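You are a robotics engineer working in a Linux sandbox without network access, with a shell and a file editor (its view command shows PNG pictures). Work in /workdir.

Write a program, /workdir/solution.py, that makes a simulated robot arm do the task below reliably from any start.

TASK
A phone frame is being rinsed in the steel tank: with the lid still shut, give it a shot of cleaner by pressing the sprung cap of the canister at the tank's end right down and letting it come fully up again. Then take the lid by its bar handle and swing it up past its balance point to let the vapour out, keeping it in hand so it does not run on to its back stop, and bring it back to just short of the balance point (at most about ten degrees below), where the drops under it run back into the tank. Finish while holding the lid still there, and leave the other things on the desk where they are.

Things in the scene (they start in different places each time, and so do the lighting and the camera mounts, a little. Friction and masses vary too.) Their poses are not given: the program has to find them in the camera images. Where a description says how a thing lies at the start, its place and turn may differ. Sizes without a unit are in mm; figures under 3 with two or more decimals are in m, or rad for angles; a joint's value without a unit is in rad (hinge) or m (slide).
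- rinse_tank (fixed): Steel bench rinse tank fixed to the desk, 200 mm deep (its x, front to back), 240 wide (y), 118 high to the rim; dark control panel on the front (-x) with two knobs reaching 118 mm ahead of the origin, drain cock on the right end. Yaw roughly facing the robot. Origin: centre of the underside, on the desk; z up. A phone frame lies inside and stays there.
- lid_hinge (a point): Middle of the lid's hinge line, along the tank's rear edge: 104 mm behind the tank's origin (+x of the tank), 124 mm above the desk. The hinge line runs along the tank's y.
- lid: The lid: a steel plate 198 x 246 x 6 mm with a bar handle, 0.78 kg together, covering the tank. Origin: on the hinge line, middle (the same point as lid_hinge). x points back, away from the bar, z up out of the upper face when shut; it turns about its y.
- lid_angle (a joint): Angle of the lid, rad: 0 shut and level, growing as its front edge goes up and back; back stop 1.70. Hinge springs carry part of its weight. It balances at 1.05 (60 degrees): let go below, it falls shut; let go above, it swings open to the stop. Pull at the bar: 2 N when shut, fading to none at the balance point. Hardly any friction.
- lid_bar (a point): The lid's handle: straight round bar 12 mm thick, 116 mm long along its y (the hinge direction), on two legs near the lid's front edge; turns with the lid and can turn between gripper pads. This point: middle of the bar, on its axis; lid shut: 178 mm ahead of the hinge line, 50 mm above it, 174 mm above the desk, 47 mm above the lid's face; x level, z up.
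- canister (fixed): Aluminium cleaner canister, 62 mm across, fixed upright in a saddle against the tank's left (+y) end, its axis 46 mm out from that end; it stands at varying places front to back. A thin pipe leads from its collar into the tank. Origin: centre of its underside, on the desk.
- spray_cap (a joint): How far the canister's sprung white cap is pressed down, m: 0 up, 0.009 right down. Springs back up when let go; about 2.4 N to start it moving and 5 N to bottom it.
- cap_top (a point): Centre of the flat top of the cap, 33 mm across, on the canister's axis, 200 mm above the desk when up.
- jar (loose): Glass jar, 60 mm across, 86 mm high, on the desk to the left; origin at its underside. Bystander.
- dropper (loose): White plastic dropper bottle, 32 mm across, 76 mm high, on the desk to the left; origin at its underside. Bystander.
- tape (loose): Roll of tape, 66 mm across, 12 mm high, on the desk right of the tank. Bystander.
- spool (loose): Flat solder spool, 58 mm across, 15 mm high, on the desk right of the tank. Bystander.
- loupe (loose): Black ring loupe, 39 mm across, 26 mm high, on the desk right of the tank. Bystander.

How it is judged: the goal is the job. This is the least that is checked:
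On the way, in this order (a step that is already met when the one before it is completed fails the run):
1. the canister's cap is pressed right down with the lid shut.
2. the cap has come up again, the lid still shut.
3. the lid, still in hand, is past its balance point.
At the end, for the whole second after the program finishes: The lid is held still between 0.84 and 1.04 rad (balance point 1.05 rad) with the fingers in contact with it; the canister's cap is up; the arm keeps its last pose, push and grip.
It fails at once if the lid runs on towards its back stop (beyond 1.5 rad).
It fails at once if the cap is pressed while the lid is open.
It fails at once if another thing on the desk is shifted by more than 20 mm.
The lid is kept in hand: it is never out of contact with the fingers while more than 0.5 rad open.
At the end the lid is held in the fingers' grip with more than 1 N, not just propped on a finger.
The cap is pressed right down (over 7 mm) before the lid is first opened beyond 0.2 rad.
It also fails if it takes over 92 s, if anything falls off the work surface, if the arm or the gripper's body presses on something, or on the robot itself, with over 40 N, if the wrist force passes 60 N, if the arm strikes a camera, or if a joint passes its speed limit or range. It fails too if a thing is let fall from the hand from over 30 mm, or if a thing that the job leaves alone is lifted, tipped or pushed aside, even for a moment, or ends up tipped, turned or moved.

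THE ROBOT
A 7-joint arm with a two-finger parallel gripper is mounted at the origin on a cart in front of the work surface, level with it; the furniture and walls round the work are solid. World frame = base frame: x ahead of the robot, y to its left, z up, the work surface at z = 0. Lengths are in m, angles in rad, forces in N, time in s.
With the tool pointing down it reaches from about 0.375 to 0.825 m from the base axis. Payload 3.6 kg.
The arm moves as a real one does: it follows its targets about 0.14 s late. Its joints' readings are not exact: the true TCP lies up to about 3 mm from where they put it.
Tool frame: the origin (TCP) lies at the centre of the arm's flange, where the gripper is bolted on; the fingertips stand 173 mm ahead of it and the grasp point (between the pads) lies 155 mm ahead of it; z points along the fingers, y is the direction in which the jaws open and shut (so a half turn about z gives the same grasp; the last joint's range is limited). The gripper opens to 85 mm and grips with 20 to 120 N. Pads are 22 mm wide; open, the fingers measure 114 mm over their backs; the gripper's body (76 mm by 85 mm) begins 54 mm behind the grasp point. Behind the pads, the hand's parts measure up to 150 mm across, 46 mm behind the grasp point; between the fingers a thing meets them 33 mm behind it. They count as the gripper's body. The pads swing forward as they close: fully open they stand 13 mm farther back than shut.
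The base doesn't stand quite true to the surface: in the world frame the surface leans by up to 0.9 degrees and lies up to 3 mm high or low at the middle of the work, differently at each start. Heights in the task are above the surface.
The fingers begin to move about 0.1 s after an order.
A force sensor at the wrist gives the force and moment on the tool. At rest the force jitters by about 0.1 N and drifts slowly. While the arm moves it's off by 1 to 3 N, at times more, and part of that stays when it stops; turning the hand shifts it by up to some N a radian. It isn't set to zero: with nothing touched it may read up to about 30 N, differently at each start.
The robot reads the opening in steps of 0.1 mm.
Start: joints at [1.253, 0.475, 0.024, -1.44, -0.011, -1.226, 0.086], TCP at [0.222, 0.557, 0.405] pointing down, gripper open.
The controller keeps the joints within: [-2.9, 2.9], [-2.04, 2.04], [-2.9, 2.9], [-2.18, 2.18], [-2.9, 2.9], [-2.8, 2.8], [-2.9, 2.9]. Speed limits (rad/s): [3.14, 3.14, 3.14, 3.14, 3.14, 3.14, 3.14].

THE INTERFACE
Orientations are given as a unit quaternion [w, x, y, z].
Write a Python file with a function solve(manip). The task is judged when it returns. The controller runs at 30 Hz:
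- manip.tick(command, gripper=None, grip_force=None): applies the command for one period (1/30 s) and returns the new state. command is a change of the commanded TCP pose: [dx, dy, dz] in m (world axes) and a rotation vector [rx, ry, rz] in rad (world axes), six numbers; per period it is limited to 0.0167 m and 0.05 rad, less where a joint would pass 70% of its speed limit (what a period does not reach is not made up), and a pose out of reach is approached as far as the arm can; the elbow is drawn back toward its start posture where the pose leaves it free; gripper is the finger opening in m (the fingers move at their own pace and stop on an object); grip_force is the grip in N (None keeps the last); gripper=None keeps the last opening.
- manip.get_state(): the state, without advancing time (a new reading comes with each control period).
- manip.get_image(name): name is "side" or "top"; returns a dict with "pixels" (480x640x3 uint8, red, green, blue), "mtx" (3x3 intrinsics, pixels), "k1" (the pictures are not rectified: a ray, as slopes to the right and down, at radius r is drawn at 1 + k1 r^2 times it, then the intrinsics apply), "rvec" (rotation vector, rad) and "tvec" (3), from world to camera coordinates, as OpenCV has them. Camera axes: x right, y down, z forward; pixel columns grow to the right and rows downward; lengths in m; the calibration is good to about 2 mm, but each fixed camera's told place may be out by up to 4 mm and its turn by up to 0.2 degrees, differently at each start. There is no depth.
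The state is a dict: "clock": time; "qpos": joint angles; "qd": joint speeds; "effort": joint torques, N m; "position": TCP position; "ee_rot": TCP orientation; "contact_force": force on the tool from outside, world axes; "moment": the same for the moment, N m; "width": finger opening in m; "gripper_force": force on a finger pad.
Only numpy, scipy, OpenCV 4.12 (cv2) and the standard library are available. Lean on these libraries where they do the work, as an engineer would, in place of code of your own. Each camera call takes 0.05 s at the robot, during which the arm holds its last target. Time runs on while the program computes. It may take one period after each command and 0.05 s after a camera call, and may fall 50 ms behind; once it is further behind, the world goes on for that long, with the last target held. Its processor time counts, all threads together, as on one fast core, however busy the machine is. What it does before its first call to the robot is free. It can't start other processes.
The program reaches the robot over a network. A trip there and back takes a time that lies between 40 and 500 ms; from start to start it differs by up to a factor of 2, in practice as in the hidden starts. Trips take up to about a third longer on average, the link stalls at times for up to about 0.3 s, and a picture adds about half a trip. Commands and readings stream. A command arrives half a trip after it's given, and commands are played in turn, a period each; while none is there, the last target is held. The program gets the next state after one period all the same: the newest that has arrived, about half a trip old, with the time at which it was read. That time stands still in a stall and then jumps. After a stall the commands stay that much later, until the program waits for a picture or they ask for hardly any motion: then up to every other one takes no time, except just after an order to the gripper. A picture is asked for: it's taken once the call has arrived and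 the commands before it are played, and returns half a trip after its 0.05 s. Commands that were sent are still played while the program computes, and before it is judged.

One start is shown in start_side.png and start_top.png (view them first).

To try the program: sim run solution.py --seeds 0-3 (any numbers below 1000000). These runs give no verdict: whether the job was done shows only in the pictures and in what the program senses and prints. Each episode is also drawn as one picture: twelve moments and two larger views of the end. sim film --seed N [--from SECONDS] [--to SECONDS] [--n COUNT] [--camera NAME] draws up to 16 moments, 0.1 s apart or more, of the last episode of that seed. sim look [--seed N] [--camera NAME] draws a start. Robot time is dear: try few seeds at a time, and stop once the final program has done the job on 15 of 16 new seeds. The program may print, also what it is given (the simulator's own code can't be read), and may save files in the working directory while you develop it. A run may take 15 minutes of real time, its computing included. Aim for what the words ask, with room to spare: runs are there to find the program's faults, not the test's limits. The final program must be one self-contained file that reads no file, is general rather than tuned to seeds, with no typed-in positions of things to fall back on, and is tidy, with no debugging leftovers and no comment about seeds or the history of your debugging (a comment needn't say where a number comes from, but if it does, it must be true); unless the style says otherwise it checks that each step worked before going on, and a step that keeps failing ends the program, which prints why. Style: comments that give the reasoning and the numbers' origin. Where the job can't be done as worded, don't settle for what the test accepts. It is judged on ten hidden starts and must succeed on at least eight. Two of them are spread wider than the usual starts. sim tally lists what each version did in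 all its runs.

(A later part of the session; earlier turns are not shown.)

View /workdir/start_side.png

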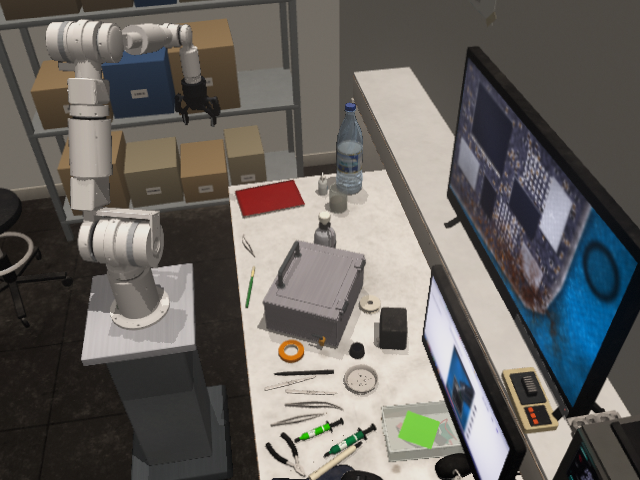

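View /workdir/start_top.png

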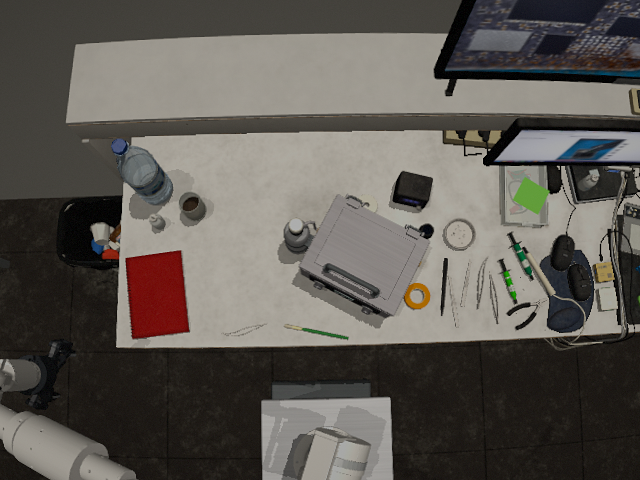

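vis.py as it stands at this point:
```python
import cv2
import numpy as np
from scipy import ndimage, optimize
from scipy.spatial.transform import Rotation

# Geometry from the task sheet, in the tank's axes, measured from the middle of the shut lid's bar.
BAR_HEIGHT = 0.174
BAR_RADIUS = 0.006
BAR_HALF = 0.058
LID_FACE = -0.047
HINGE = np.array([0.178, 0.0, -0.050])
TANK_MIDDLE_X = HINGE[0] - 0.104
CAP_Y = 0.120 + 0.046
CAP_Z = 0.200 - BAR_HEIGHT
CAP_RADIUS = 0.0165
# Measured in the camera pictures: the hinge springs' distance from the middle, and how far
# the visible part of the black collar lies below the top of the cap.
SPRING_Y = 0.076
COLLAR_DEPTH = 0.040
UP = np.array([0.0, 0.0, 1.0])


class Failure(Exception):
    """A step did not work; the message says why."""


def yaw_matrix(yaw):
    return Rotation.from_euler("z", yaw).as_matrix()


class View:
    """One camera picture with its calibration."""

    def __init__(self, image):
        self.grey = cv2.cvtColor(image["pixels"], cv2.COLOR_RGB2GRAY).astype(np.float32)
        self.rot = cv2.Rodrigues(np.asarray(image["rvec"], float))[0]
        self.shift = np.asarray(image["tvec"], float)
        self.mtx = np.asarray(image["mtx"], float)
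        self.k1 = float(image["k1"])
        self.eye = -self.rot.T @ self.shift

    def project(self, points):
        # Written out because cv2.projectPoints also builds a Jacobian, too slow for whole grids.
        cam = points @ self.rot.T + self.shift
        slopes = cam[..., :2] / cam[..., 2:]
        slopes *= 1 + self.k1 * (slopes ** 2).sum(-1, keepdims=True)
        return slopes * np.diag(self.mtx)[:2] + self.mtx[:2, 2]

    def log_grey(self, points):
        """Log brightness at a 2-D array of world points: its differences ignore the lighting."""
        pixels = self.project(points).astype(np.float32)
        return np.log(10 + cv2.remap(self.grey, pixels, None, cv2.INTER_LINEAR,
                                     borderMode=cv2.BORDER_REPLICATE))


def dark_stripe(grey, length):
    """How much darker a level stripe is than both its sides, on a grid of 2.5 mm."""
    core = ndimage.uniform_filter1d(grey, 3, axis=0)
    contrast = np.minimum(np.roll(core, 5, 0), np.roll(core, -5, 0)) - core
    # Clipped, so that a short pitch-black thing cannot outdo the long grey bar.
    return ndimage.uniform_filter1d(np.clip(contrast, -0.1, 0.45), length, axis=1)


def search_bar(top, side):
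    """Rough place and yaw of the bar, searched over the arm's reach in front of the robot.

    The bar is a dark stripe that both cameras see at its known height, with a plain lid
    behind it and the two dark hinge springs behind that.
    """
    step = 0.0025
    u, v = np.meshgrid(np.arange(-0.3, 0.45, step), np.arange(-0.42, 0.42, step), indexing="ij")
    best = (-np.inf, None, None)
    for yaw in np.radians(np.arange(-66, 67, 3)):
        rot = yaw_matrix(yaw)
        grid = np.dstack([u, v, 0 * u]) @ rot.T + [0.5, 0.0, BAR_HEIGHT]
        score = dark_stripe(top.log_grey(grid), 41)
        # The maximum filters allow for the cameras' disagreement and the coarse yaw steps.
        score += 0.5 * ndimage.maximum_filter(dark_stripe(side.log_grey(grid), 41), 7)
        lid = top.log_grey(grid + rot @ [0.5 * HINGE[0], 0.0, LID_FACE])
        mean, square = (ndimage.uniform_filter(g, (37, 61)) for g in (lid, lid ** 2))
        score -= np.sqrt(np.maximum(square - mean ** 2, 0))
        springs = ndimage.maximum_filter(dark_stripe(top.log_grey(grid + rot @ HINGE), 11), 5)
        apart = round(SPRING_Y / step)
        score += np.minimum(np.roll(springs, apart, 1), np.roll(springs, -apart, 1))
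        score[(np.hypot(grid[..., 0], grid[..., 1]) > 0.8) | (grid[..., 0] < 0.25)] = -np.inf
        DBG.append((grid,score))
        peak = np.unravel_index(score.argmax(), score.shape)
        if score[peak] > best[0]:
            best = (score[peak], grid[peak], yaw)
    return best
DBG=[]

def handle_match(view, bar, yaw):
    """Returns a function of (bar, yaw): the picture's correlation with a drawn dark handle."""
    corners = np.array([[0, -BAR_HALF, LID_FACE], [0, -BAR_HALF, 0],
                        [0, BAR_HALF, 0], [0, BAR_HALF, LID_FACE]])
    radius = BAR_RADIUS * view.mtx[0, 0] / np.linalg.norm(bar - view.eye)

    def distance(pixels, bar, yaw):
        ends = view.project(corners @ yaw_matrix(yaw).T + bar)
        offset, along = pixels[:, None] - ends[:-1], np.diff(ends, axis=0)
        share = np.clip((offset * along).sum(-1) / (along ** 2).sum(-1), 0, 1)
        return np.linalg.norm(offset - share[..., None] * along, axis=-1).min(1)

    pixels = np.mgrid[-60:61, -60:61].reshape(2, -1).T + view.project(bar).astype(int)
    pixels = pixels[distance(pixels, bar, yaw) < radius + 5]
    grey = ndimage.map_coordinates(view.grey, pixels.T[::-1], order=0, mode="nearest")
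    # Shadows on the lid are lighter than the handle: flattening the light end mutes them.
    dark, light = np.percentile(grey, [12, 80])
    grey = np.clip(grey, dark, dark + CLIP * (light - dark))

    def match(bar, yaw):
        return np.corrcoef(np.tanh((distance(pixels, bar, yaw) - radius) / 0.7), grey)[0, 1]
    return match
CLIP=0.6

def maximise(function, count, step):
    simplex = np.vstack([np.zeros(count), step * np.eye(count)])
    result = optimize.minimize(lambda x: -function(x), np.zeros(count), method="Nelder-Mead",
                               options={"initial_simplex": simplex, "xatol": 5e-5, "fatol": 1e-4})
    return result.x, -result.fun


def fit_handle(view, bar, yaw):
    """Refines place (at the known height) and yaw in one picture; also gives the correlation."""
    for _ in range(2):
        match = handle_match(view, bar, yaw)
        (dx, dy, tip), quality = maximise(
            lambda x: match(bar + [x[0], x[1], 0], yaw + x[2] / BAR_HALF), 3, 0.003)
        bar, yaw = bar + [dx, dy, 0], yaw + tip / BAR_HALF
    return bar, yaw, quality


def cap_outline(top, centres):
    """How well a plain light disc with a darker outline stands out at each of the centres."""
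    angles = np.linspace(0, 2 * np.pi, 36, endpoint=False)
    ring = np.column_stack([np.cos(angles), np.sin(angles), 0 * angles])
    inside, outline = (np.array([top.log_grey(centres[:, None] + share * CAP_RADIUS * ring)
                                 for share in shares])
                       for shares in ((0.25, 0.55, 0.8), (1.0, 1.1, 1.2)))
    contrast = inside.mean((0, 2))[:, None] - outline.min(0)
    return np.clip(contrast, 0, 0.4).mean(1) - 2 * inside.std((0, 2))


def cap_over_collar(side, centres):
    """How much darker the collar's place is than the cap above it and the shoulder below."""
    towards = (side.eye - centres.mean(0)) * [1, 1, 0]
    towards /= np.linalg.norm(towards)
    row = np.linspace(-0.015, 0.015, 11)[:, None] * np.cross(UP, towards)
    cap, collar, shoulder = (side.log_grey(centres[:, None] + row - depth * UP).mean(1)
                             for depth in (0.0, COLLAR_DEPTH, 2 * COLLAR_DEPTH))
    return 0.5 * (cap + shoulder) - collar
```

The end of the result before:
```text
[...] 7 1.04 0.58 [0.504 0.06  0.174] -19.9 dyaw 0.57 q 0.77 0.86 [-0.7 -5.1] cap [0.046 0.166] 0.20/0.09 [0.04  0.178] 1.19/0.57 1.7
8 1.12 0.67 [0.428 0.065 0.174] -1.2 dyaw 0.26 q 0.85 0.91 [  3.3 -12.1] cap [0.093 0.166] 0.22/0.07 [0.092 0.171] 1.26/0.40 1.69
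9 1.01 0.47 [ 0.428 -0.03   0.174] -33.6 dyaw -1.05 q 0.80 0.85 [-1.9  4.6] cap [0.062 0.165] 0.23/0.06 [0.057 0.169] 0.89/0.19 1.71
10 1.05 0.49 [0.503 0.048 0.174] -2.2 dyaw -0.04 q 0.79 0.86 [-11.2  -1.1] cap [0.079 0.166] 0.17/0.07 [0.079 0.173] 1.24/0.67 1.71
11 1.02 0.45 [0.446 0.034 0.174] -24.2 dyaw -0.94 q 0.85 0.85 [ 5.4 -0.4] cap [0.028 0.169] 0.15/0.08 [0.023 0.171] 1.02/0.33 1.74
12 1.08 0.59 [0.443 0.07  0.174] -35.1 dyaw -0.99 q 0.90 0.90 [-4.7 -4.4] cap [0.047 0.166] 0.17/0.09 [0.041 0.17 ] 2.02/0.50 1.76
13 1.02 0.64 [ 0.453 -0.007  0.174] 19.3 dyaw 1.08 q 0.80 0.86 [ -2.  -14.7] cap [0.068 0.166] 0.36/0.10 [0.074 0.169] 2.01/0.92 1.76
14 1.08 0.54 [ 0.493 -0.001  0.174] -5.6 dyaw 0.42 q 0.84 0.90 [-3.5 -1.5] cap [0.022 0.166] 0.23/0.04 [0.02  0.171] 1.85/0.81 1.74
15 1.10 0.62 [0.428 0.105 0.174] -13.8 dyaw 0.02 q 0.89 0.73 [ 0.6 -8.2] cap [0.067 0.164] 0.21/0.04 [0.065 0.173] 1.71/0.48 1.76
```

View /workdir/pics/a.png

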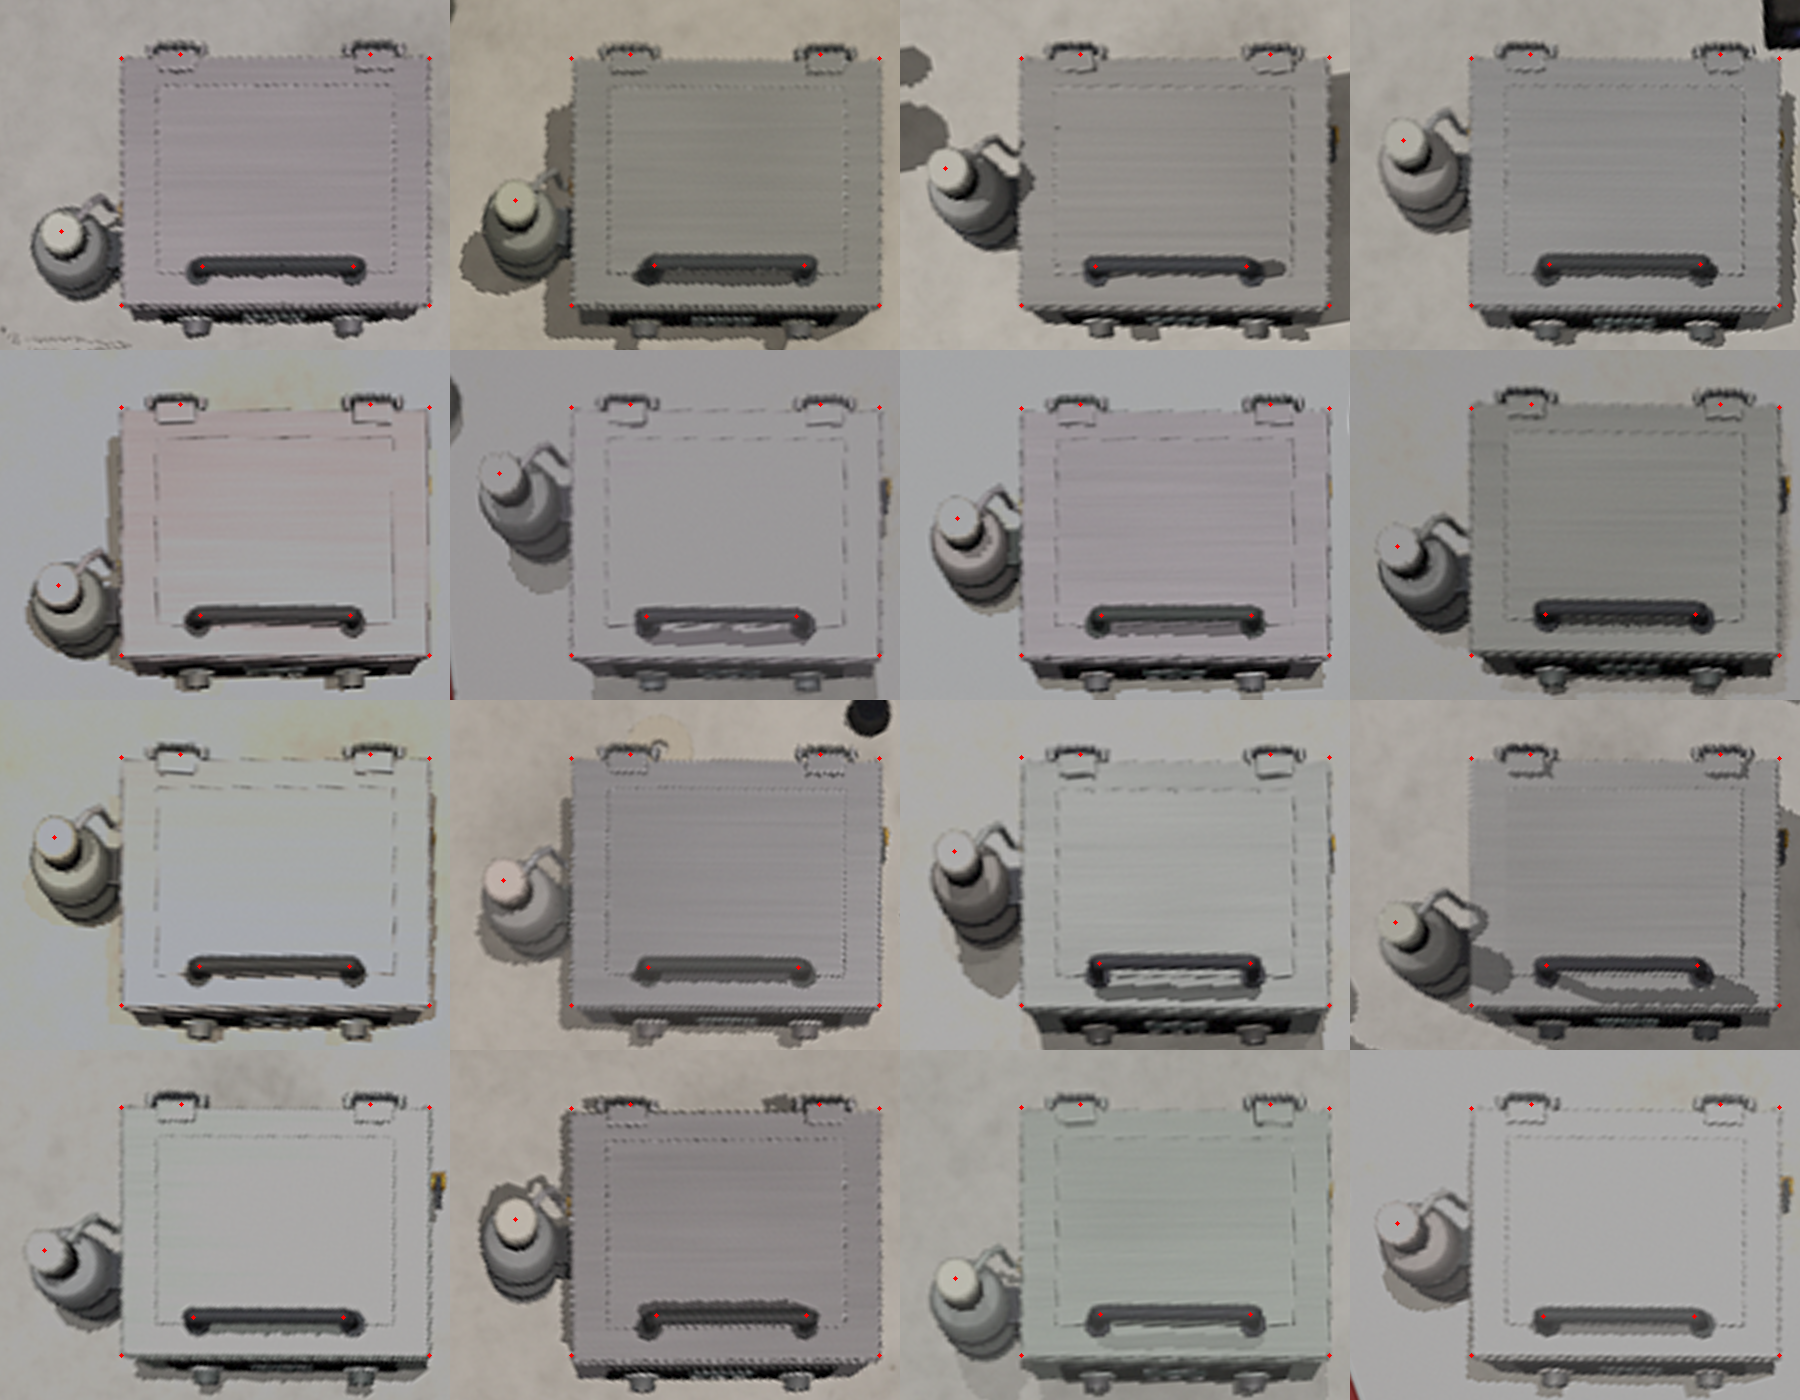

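```bash
cd /workdir; python3 - <<'E'
s=open('vis.py').read()
s=s.replace("        DBG.append((grid,score))\n","").replace("DBG=[]\n","\n").replace("CLIP=0.6\n","\n").replace("CLIP","0.6").replace('COLLAR_DEPTH = 0.040','COLLAR_DEPTH = 0.036')
s+='''

def locate(manip):
    """The bar's middle, the tank's yaw and the cap's top, from one picture of each camera."""
    top, side = View(manip.get_image("top")), View(manip.get_image("side"))
    score, bar, yaw = search_bar(top, side)
    bar, yaw, top_quality = fit_handle(top, bar, yaw)
    side_bar, side_yaw, side_quality = fit_handle(side, bar, yaw)
    if (score < 0.6 or min(top_quality, side_quality) < 0.45
            or np.linalg.norm(side_bar - bar) > 0.03):
        raise Failure("the lid's handle was not found in the pictures")

    # The canister stands somewhere along the tank's left end. Each camera looks for it from its
    # own fit of the handle, so that its calibration error drops out.
    x, y = np.meshgrid(np.arange(-0.1, 0.1, 0.001), np.arange(-0.008, 0.0081, 0.001))
    places = np.dstack([x + TANK_MIDDLE_X, y + CAP_Y, 0 * x + CAP_Z]) @ yaw_matrix(yaw).T
    disc = cap_outline(top, places.reshape(-1, 3) + bar).reshape(x.shape)
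    collar = cap_over_collar(side, places.reshape(-1, 3) + side_bar).reshape(x.shape).max(0)
    collar = ndimage.maximum_filter1d(collar, 11)
    peak = np.unravel_index((disc + 0.15 * collar).argmax(), x.shape)
    if disc[peak] < 0.05 or collar[peak[1]] < 0.3:
        raise Failure("the canister's cap was not found in the pictures")

    # The cameras' errors are independent, so they are averaged. The side camera looks along y
    # and is farther off, so it counts for less, above all in y.
    bar = bar + (side_bar - bar) * [0.4, 0.2, 0.0]
    return bar, yaw + 0.2 * (side_yaw - yaw), bar + places[peak]
'''
open('part_vis.py','w').write(s)
E
cat > wrap.py <<'E'

_solve=solve
def solve(manip):
    import pickle,os
    log=[];ims=[]
    class M:
        def tick(s,c,gripper=None,grip_force=None):
            st=manip.tick(c,gripper,grip_force); log.append((np.array(c),gripper,dict(st))); return st
        def get_state(s): return manip.get_state()
        def get_image(s,n):
            im=manip.get_image(n); ims.append((n,len(log),im)); return im
    try: _solve(M())
    finally:
        os.makedirs('logs',exist_ok=True); f='logs/l%d.pkl'%len(os.listdir('logs'))
        pickle.dump((log,ims[:2]+ims[-2:]),open(f,'wb')); print(f)
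E
cat > exp.py <<'E'
def solve(manip):
    bar,yaw,cap=locate(manip); print(bar,yaw,cap)
    s=manip.get_state(); T={'p':s['position'].copy(),'r':Rotation.from_quat(s['ee_rot'],scalar_first=True),'s':s}
    def tick(d=np.zeros(3),w=np.zeros(3),g=None):
        T['p']=T['p']+d; T['r']=Rotation.from_rotvec(w)*T['r']; T['s']=manip.tick(np.r_[d,w],g,20); return T['s']
    def move(p,r=None,v=.2):
        d=p-T['p']; w=np.zeros(3) if r is None else (r*T['r'].inv()).as_rotvec()
        n=int(30*max(1.57*np.linalg.norm(d)/v,1.57*np.linalg.norm(w)/.8,.3))
        for k in np.diff((1-np.cos(np.linspace(0,np.pi,n+1)))/2): tick(d*k,w*k)
    def wait(t):
        for _ in range(int(t*30)): tick()
    R=yaw_matrix(yaw); r=Rotation.from_matrix(np.column_stack([R[:,1],R[:,0],-UP]))
    tick(g=0.); move(T['p']+[0,0,.06]); move(cap+UP*.233,r); move(cap+UP*.188); wait(1.5)
    print('err',T['s']['position']-T['p'],T['s']['qpos'])
    f0=T['s']['contact_force']
    while (T['s']['contact_force']-f0)[2]<11 and T['p'][2]>.35: tick(-UP*.003/30)
    wait(1.5); move(cap+UP*.22,v=.1); tick(g=.045); move(bar+UP*.24); move(bar+UP*.153,v=.1); wait(1.5)
    print('err',T['s']['position']-T['p'],T['s']['qpos'])
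    f0=T['s']['contact_force']
    for g in np.linspace(.03,0.0,150):
        f=(T['s']['contact_force']-f0)@R[:,0]
        tick(R[:,0]*np.clip(f*.0002,-.004,.004)/30,g=g)
    wait(1.5)
    for ax in (R[:,0],R[:,1]):
        for d in(1,-2,1): move(T['p']+ax*.001*d); wait(1.2)
E
cat part_vis.py exp.py wrap.py > dev.py; sim run dev.py --seeds 0
cat > plot.py <<'E'
import pickle,sys,numpy as np,cv2
def plot(f,t0=0,t1=999):
    log,ims=pickle.load(open(f,'rb'))
    t=np.array([l[2]['clock'] for l in log]); P=np.array([l[2]['position'] for l in log]); C=np.cumsum([l[0][:3] for l in log],0)+P[0]
    F=np.array([l[2]['contact_force'] for l in log]); W=np.array([[l[2]['width']*1e3,l[2]['gripper_force']] for l in log])
    m=(t>=t0)&(t<=t1); out=[]
    for name,Y in(('pos mm',(P-P[m][0])*1e3),('cmd-pos',np.clip((C-P)*1e3,-8,8)),('F',F-F[m][0]),('w,g',W)):
        im=np.full((260,1500,3),255,np.uint8); Y=Y[m]; lo,hi=Y.min()-.1,Y.max()+.1; tt=t[m]
        for v in np.linspace(lo,hi,6): y=int(250-(v-lo)/(hi-lo)*240); cv2.line(im,(60,y),(1500,y),(220,)*3); cv2.putText(im,'%.1f'%v,(0,y+4),0,.45,(0,0,0))
        for v in np.arange(np.ceil(tt[0]),tt[-1],2): x=int(60+(v-tt[0])/(tt[-1]-tt[0])*1430); cv2.line(im,(x,0),(x,260),(220,)*3); cv2.putText(im,'%d'%v,(x,258),0,.4,(0,0,0))
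        for k,c in zip(range(Y.shape[1]),[(0,0,255),(0,160,0),(255,0,0)]): cv2.polylines(im,[np.column_stack([60+(tt-tt[0])/(tt[-1]-tt[0])*1430,250-(Y[:,k]-lo)/(hi-lo)*240]).astype(np.int32)],False,c)
        cv2.putText(im,name,(70,20),0,.6,(0,0,0)); out.append(im)
    cv2.imwrite('pics/p.png',np.vstack(out))
plot(sys.argv[1],*map(float,sys.argv[2:]))
E
python3 plot.py logs/l0.pkl 8; ls pics
```

View /workdir/pics/p.png

```text
seed 0: ran (41.32 s, 1.58 s of it while the program computed)
  peaks (forces smoothed over 0.04 s; joint_speed as a share of its limit): {'wrist_N': 20.82, 'joint_speed': 0.14}
  printed:
    [ 0.47151359 -0.00852434  0.174     ] -0.2878651656442458 [0.60449418 0.12610911 0.2       ]
    err [0.00149382 0.00018335 0.00057275] [ 0.28882688  0.53007138 -0.014699   -1.39747914  0.00707237 -1.21126568
     -1.00693339]
    err [ 0.00123536 -0.00039101  0.00158463] [ 0.14170008  0.33732864 -0.08053867 -1.88236341  0.03373953 -0.9185309
     -1.2342025 ]
    logs/l0.pkl
seed 0 drawn, picture: /workdir/pics/film_17_0.png
1 run
a.png
b.png
film_17_0.png
look_1.png
p.png
```

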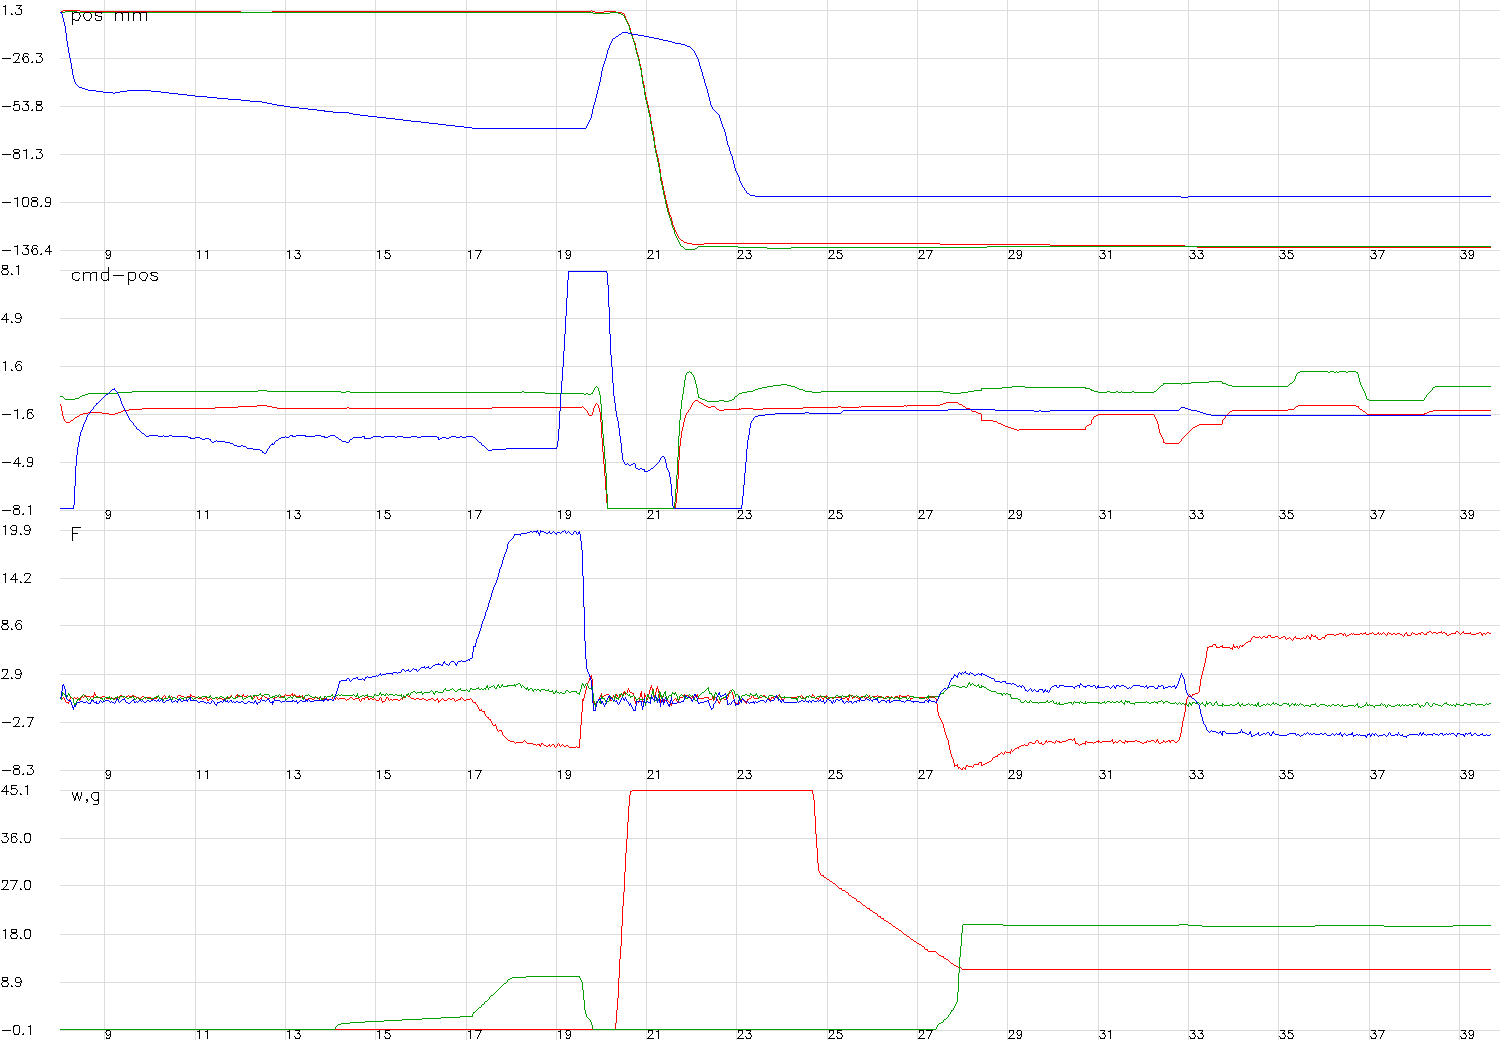

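```bash
cd /workdir; cat > head.py <<'E'
"""Give the rinse tank a shot of cleaner, air it, and hold its lid just short of balance.

The two fixed cameras place the lid's bar and the canister's cap to within several millimetres;
touch does the rest. The hand points straight down throughout: the round bar turns between the
pads, and the lid's front edge stays more than 20 mm clear of the fingers.
"""
E
cat > motion.py <<'E'


# ---------------------------------------------------------------------------- moving the arm

class Arm:
    """The robot, with a record of the commanded pose (its commands are only changes)."""

    def __init__(self, manip):
        self.manip = manip
        self.state = manip.get_state()
        self.target = np.array(self.state["position"], float)
        self.target_rot = Rotation.from_quat(self.state["ee_rot"], scalar_first=True)
        self.force_zero = np.array(self.state["contact_force"], float)

    @property
    def position(self):
        return np.asarray(self.state["position"])

    @property
    def force(self):
        return self.state["contact_force"] - self.force_zero

    def tick(self, shift=(0.0, 0.0, 0.0), turn=(0.0, 0.0, 0.0), opening=None):
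        self.target = self.target + shift
        self.target_rot = Rotation.from_rotvec(turn) * self.target_rot
        self.state = self.manip.tick(np.r_[shift, turn], gripper=opening, grip_force=GRIP_FORCE)

    def wait(self, seconds=LONGEST_DELAY):
        for _ in range(round(seconds / PERIOD)):
            self.tick()

    def move(self, goal, rot=None, speed=0.15):
        """A smooth straight move; speed is the mean, and the hand turns at 0.5 rad/s at most."""
        shift = goal - self.target
        turn = np.zeros(3) if rot is None else (rot * self.target_rot.inv()).as_rotvec()
        seconds = max(np.linalg.norm(shift) / speed, np.linalg.norm(turn) / 0.5, 0.4)
        for share in np.diff(eased(seconds)):
            self.tick(share * shift, share * turn)

    def arrive(self, goal, speed):
        """Moves to a free place, checks that the arm got there and zeroes the force sensor."""
        self.move(goal, speed=speed)
        for _ in range(3):
            self.wait()
            miss = goal - self.position
            # The joints stick within a millimetre or two, so less cannot be asked for.
            if np.linalg.norm(miss) < 0.003:
                break
            if np.linalg.norm(miss) > 0.02:
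                raise Failure(f"the arm stopped {1e3 * np.linalg.norm(miss):.0f} mm from its goal")
            self.move(self.target + miss)
        else:
            raise Failure("the arm does not settle at its goal")
        readings = []
        for _ in range(8):
            self.tick()
            readings.append(self.state["contact_force"])
        self.force_zero = np.mean(readings, axis=0)

    def rise(self):
        """Straight up to the travelling height."""
        self.move(np.r_[self.target[:2], TRAVEL_HEIGHT], speed=0.1)


def eased(seconds):
    """Progress from 0 to 1, one value a period, starting and ending at rest."""
    return 0.5 - 0.5 * np.cos(np.linspace(0, np.pi, round(seconds / PERIOD) + 1))


def hand_down(yaw):
    """Fingers down, jaws opening across the bar."""
    across, along, _ = yaw_matrix(yaw).T
    return Rotation.from_matrix(np.column_stack([along, across, -UP]))


# ---------------------------------------------------------------------------- the cap

def press_cap(arm, cap, yaw):
    """Presses the cap down and lets it up with the shut fingertips; returns its felt height."""
    arm.tick(opening=0.0)
    arm.rise()
    arm.move(np.r_[cap[:2], TRAVEL_HEIGHT], hand_down(yaw))
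    # The desk's height and lean and the arm's own error add up to about 10 mm at worst.
    arm.arrive(cap + (FINGERTIP + 0.013) * UP, speed=0.08)

    # Down until the force is well over the spring's 5 N. Commands still under way run on
    # against the stop, so the second half of the stroke (from 3.5 N) is taken slowly.
    touch = arm.position[2]
    lowest = arm.target[2] - 0.013 - CAP_STROKE - 0.014
    while arm.force[2] < CAP_BOTTOMED:
        if arm.target[2] < lowest:
            raise Failure("no cap was felt under the fingers")
        if arm.force[2] < CAP_TOUCHED:
            touch = arm.position[2]
        arm.tick(-UP * PERIOD * (0.0045 if arm.force[2] < 3.5 else 0.0018))
    arm.wait(0.5)
    stroke = touch - arm.position[2]

    # Back up slowly: a cap that rises freely keeps pushing on the fingers up to its old height.
    parted = arm.position[2]
    while arm.position[2] < touch + 0.002:
        if arm.target[2] > touch + 0.02:
            raise Failure("the arm does not come up from the cap")
        if arm.force[2] > CAP_TOUCHED:
            parted = arm.position[2]
        arm.tick(UP * PERIOD * 0.008)
    print(f"cap: pressed {1e3 * stroke:.1f} mm, came back to {1e3 * (touch - parted):.1f} mm "
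          "below its first height")
    if not CAP_STROKE - 0.0015 < stroke < CAP_STROKE + 0.005:
        raise Failure(f"the cap gave way by {1e3 * stroke:.1f} mm, not by its 9 mm")
    if touch - parted > 0.002:
        raise Failure("the cap did not come fully up again")
    return touch - FINGERTIP


# ---------------------------------------------------------------------------- the lid

def holds_bar(arm):
    return (abs(arm.state["width"] - 2 * BAR_RADIUS) < 0.004
            and arm.state["gripper_force"] > 0.25 * GRIP_FORCE)


def grasp_bar(arm, bar, yaw):
    """Takes the bar from above, centring the hand on it by touch as the lid cannot give way."""
    across = yaw_matrix(yaw)[:, 0]
    # Wide enough to pass the bar with 19 mm to spare on each side.
    arm.tick(opening=0.05)
    arm.rise()
    arm.move(np.r_[bar[:2], TRAVEL_HEIGHT], hand_down(yaw))
    arm.arrive(bar + GRASP_DEPTH * UP, speed=0.07)

    # The opening at which the first pad touches tells how far off centre the hand is.
    for opening in np.arange(0.04, 0.0, -0.007 * PERIOD):
        arm.tick(opening=opening)
        push = arm.force @ across
        if abs(push) > 2.0 or holds_bar(arm):
            break
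    off_centre = np.sign(push) * max(arm.state["width"] / 2 - BAR_RADIUS, 0.0)
    arm.move(arm.target + off_centre * across, speed=0.01)
    for opening in np.arange(opening, 0.0, -0.012 * PERIOD):
        arm.tick(opening=opening)
    arm.tick(opening=0.0)
    for _ in range(round(2 * LONGEST_DELAY / PERIOD)):
        arm.tick(give_way(arm.force @ across) * across)
    print(f"bar: {1e3 * off_centre:+.1f} mm from where it was seen, "
          f"{1e3 * arm.state['width']:.1f} mm between the pads")
    if not holds_bar(arm):
        raise Failure("the bar is not between the pads")


def give_way(force):
    """One period's move along a force, to relieve it."""
    return np.clip(YIELD_RATE * force, -0.003, 0.003) * PERIOD


class HeldLid:
    """Swings the lid by its bar, which has just been grasped with the lid shut."""

    def __init__(self, arm, yaw):
        self.arm = arm
        self.axes = yaw_matrix(yaw)
        self.shut_position = arm.position.copy()
        self.commanded = 0.0

    def spoke(self, angle):
        """From the hinge to the bar, in world axes."""
        return self.axes @ Rotation.from_euler("y", angle).apply(-HINGE)

    def angle(self):
        """The open lid's angle, from the hand's level travel: the bar may roll up or down the
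        pads, but cannot move across them."""
        ahead = HINGE[0] - (self.arm.position - self.shut_position) @ self.axes[:, 0]
        return (np.arccos(np.clip(ahead / np.linalg.norm(HINGE), -1, 1))
                - np.arctan2(-HINGE[2], HINGE[0]))

    def step(self, angle):
        """One period on the bar's arc, yielding towards the hinge and along it.

        The lid cannot move in those two directions, so any force there is an error of the arc.
        """
        radial, along = self.spoke(angle) / np.linalg.norm(HINGE), self.axes[:, 1]
        shift = self.spoke(angle) - self.spoke(self.commanded)
        shift += sum(give_way(self.arm.force @ axis) * axis for axis in (radial, along))
        self.arm.tick(shift)
        self.commanded = angle
        if not holds_bar(self.arm):
            raise Failure("the bar slipped from the fingers")

    def hold(self, seconds):
        for _ in range(round(seconds / PERIOD)):
            self.step(self.commanded)

    def swing(self, change):
        for angle in self.commanded + change * eased(max(abs(change) / SWING_RATE, 1.0)):
            # Under strain the swing pauses, to let the yielding catch up.
            paused = 0.0
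            while np.linalg.norm(self.arm.force) > STRAIN:
                self.step(self.commanded)
                paused += PERIOD
                if paused > 5.0:
                    raise Failure("the lid resists being swung")
            self.step(angle)

    def swing_to(self, goal):
        """Swings to the goal, then checks the angle reached and trims it if need be."""
        self.swing(goal - self.commanded)
        for _ in range(3):
            self.hold(LONGEST_DELAY)
            miss = goal - self.angle()
            if abs(miss) < 0.025:
                print(f"lid: at {self.angle():.2f} rad")
                return
            self.swing(np.clip(miss, -0.1, 0.1))
        raise Failure(f"the lid is at {self.angle():.2f} rad, not at {goal:.2f} rad")


# ---------------------------------------------------------------------------- the job

def with_retries(step, *arguments, tries=2):
    for _ in range(tries - 1):
        try:
            return step(*arguments)
        except Failure as failure:
            print(f"trying again: {failure}")
    return step(*arguments)


def solve(manip):
    try:
        bar, yaw, cap = with_retries(locate, manip, tries=3)
        arm = Arm(manip)
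        cap_height = with_retries(press_cap, arm, cap, yaw)
        # The felt height of the cap tells how high the desk really lies.
        bar[2] = cap_height - CAP_Z
        with_retries(grasp_bar, arm, bar, yaw)
        lid = HeldLid(arm, yaw)
        lid.swing_to(VENT_ANGLE)
        lid.hold(1.0)  # Lets the vapour out.
        lid.swing_to(DRAIN_ANGLE)
        # Lets the last commands play out, so that the lid is at rest when the program ends.
        arm.wait()
        if not holds_bar(arm):
            raise Failure("the bar slipped from the fingers")
        print(f"done: holding the lid at {lid.angle():.2f} rad")
    except Failure as failure:
        print(f"stopped: {failure}")
E
python3 - <<'E'
s=open('part_vis.py').read()
s=s.replace('''CAP_RADIUS = 0.0165
''','''CAP_RADIUS = 0.0165
CAP_STROKE = 0.009
''').replace('''UP = np.array([0.0, 0.0, 1.0])
''','''UP = np.array([0.0, 0.0, 1.0])

# The lid balances at 1.05 rad and must stay below 1.5 rad. It vents ten degrees past balance, and
# ends five degrees short of it: the middle of the ten degrees allowed.
VENT_ANGLE = 1.22
DRAIN_ANGLE = 0.96

PERIOD = 1 / 30
# From a command to its reading: a slow network trip (0.67 s), a stall (0.3 s), the arm's lag.
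LONGEST_DELAY = 1.1
FINGERTIP = 0.173
# 2 mm deeper than the pads' middle: the bar can roll 7 mm along them (its radius x VENT_ANGLE).
GRASP_DEPTH = 0.153
# The fingertips travel 50 mm above the cap, the highest thing on their way.
TRAVEL_HEIGHT = BAR_HEIGHT + CAP_Z + FINGERTIP + 0.05
# The gripper's least: ten times the lid's pull, and the bar turns easily between the pads.
GRIP_FORCE = 20.0
# About half the 2.4 N that starts the cap, and nearly twice the 5 N that bottoms it.
CAP_TOUCHED = 1.3
CAP_BOTTOMED = 9.0
# m/s per N. The arm measures about 6 N/mm in contact, so a force fades in about 1.4 s: slowly
# enough to stay stable over the longest delay.
YIELD_RATE = 0.00012
# Mean rad/s: slow enough for the yielding to keep up with an arc that is several mm out.
SWING_RATE = 0.085
# A third of the wrist's 60 N limit.
STRAIN = 20.0
''').replace('''class View:''','''# ---------------------------------------------------------------------------- finding things

class View:''')
import re
s=re.sub(r'\n{4,}','\n\n\n',s)
open('solution.py','w').write(open('head.py').read()+s+open('motion.py').read())
E
cat solution.py wrap.py > dev.py; sim run dev.py --seeds 1; python3 plot.py logs/l1.pkl 7
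```

View /workdir/pics/p.png

```text
seed 1: ran (55.33 s, 1.5 s of it while the program computed)
  peaks (forces smoothed over 0.04 s; joint_speed as a share of its limit): {'wrist_N': 14.91, 'joint_speed': 0.27}
  printed:
    cap: pressed 9.3 mm, came back to 0.3 mm below its first height
    bar: -0.0 mm from where it was seen, 11.3 mm between the pads
    lid: at 1.22 rad
    lid: at 0.96 rad
    done: holding the lid at 0.95 rad
    logs/l1.pkl
seed 1 drawn, picture: /workdir/pics/film_18_1.png
1 run
```

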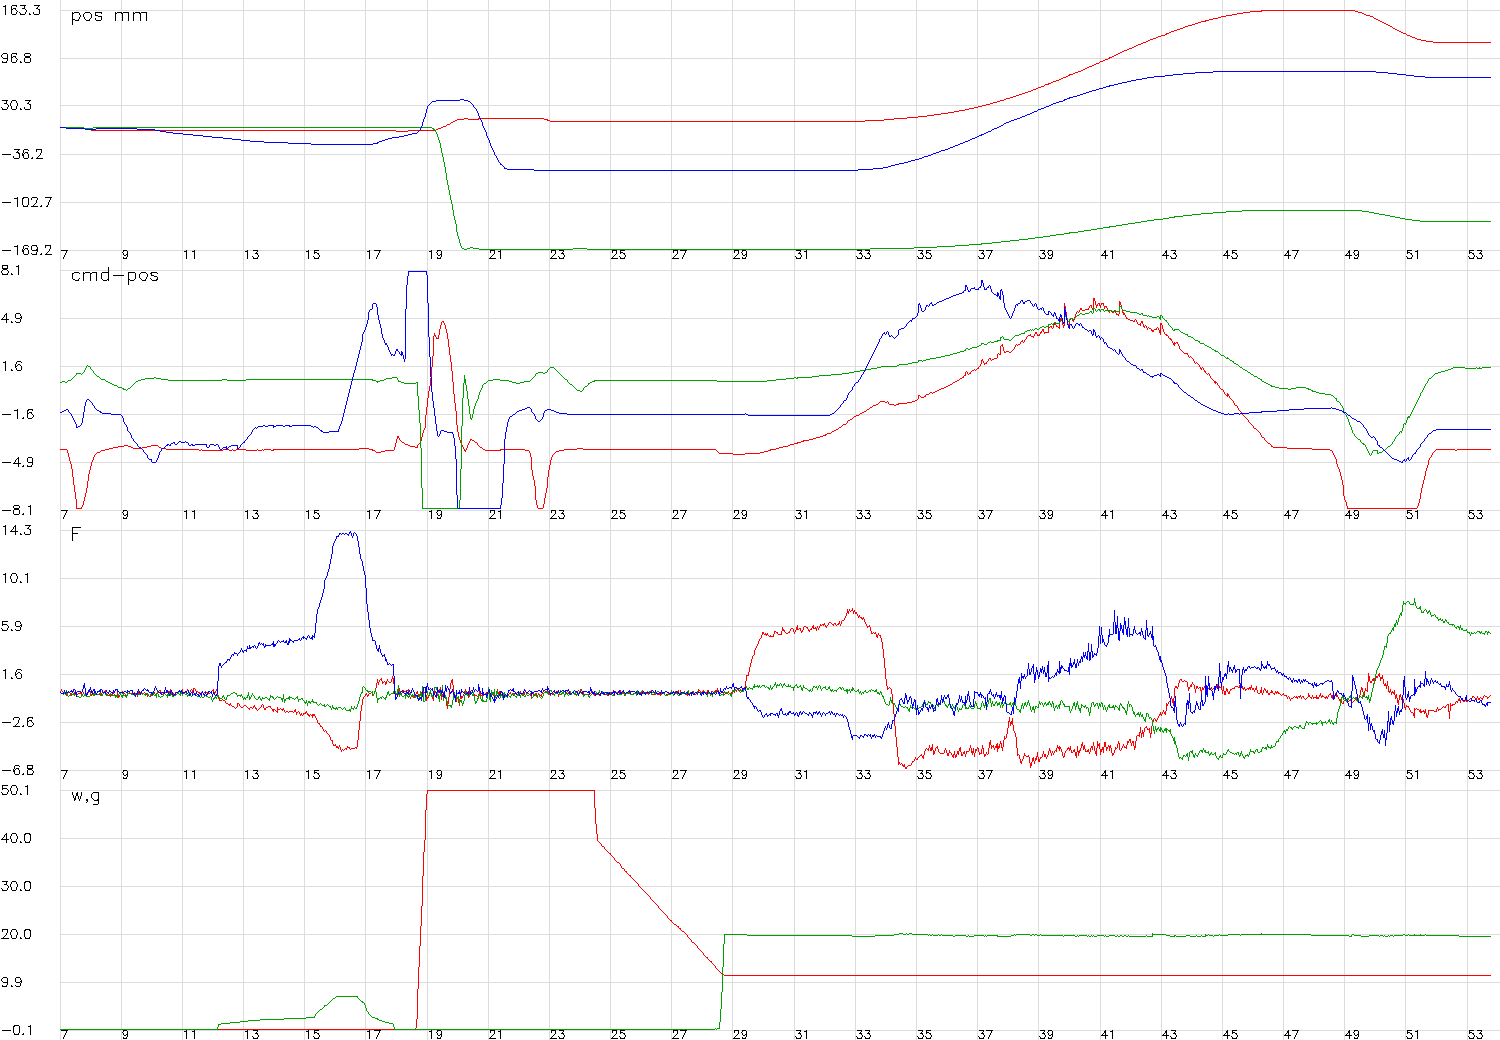

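View /workdir/pics/film_18_1.png

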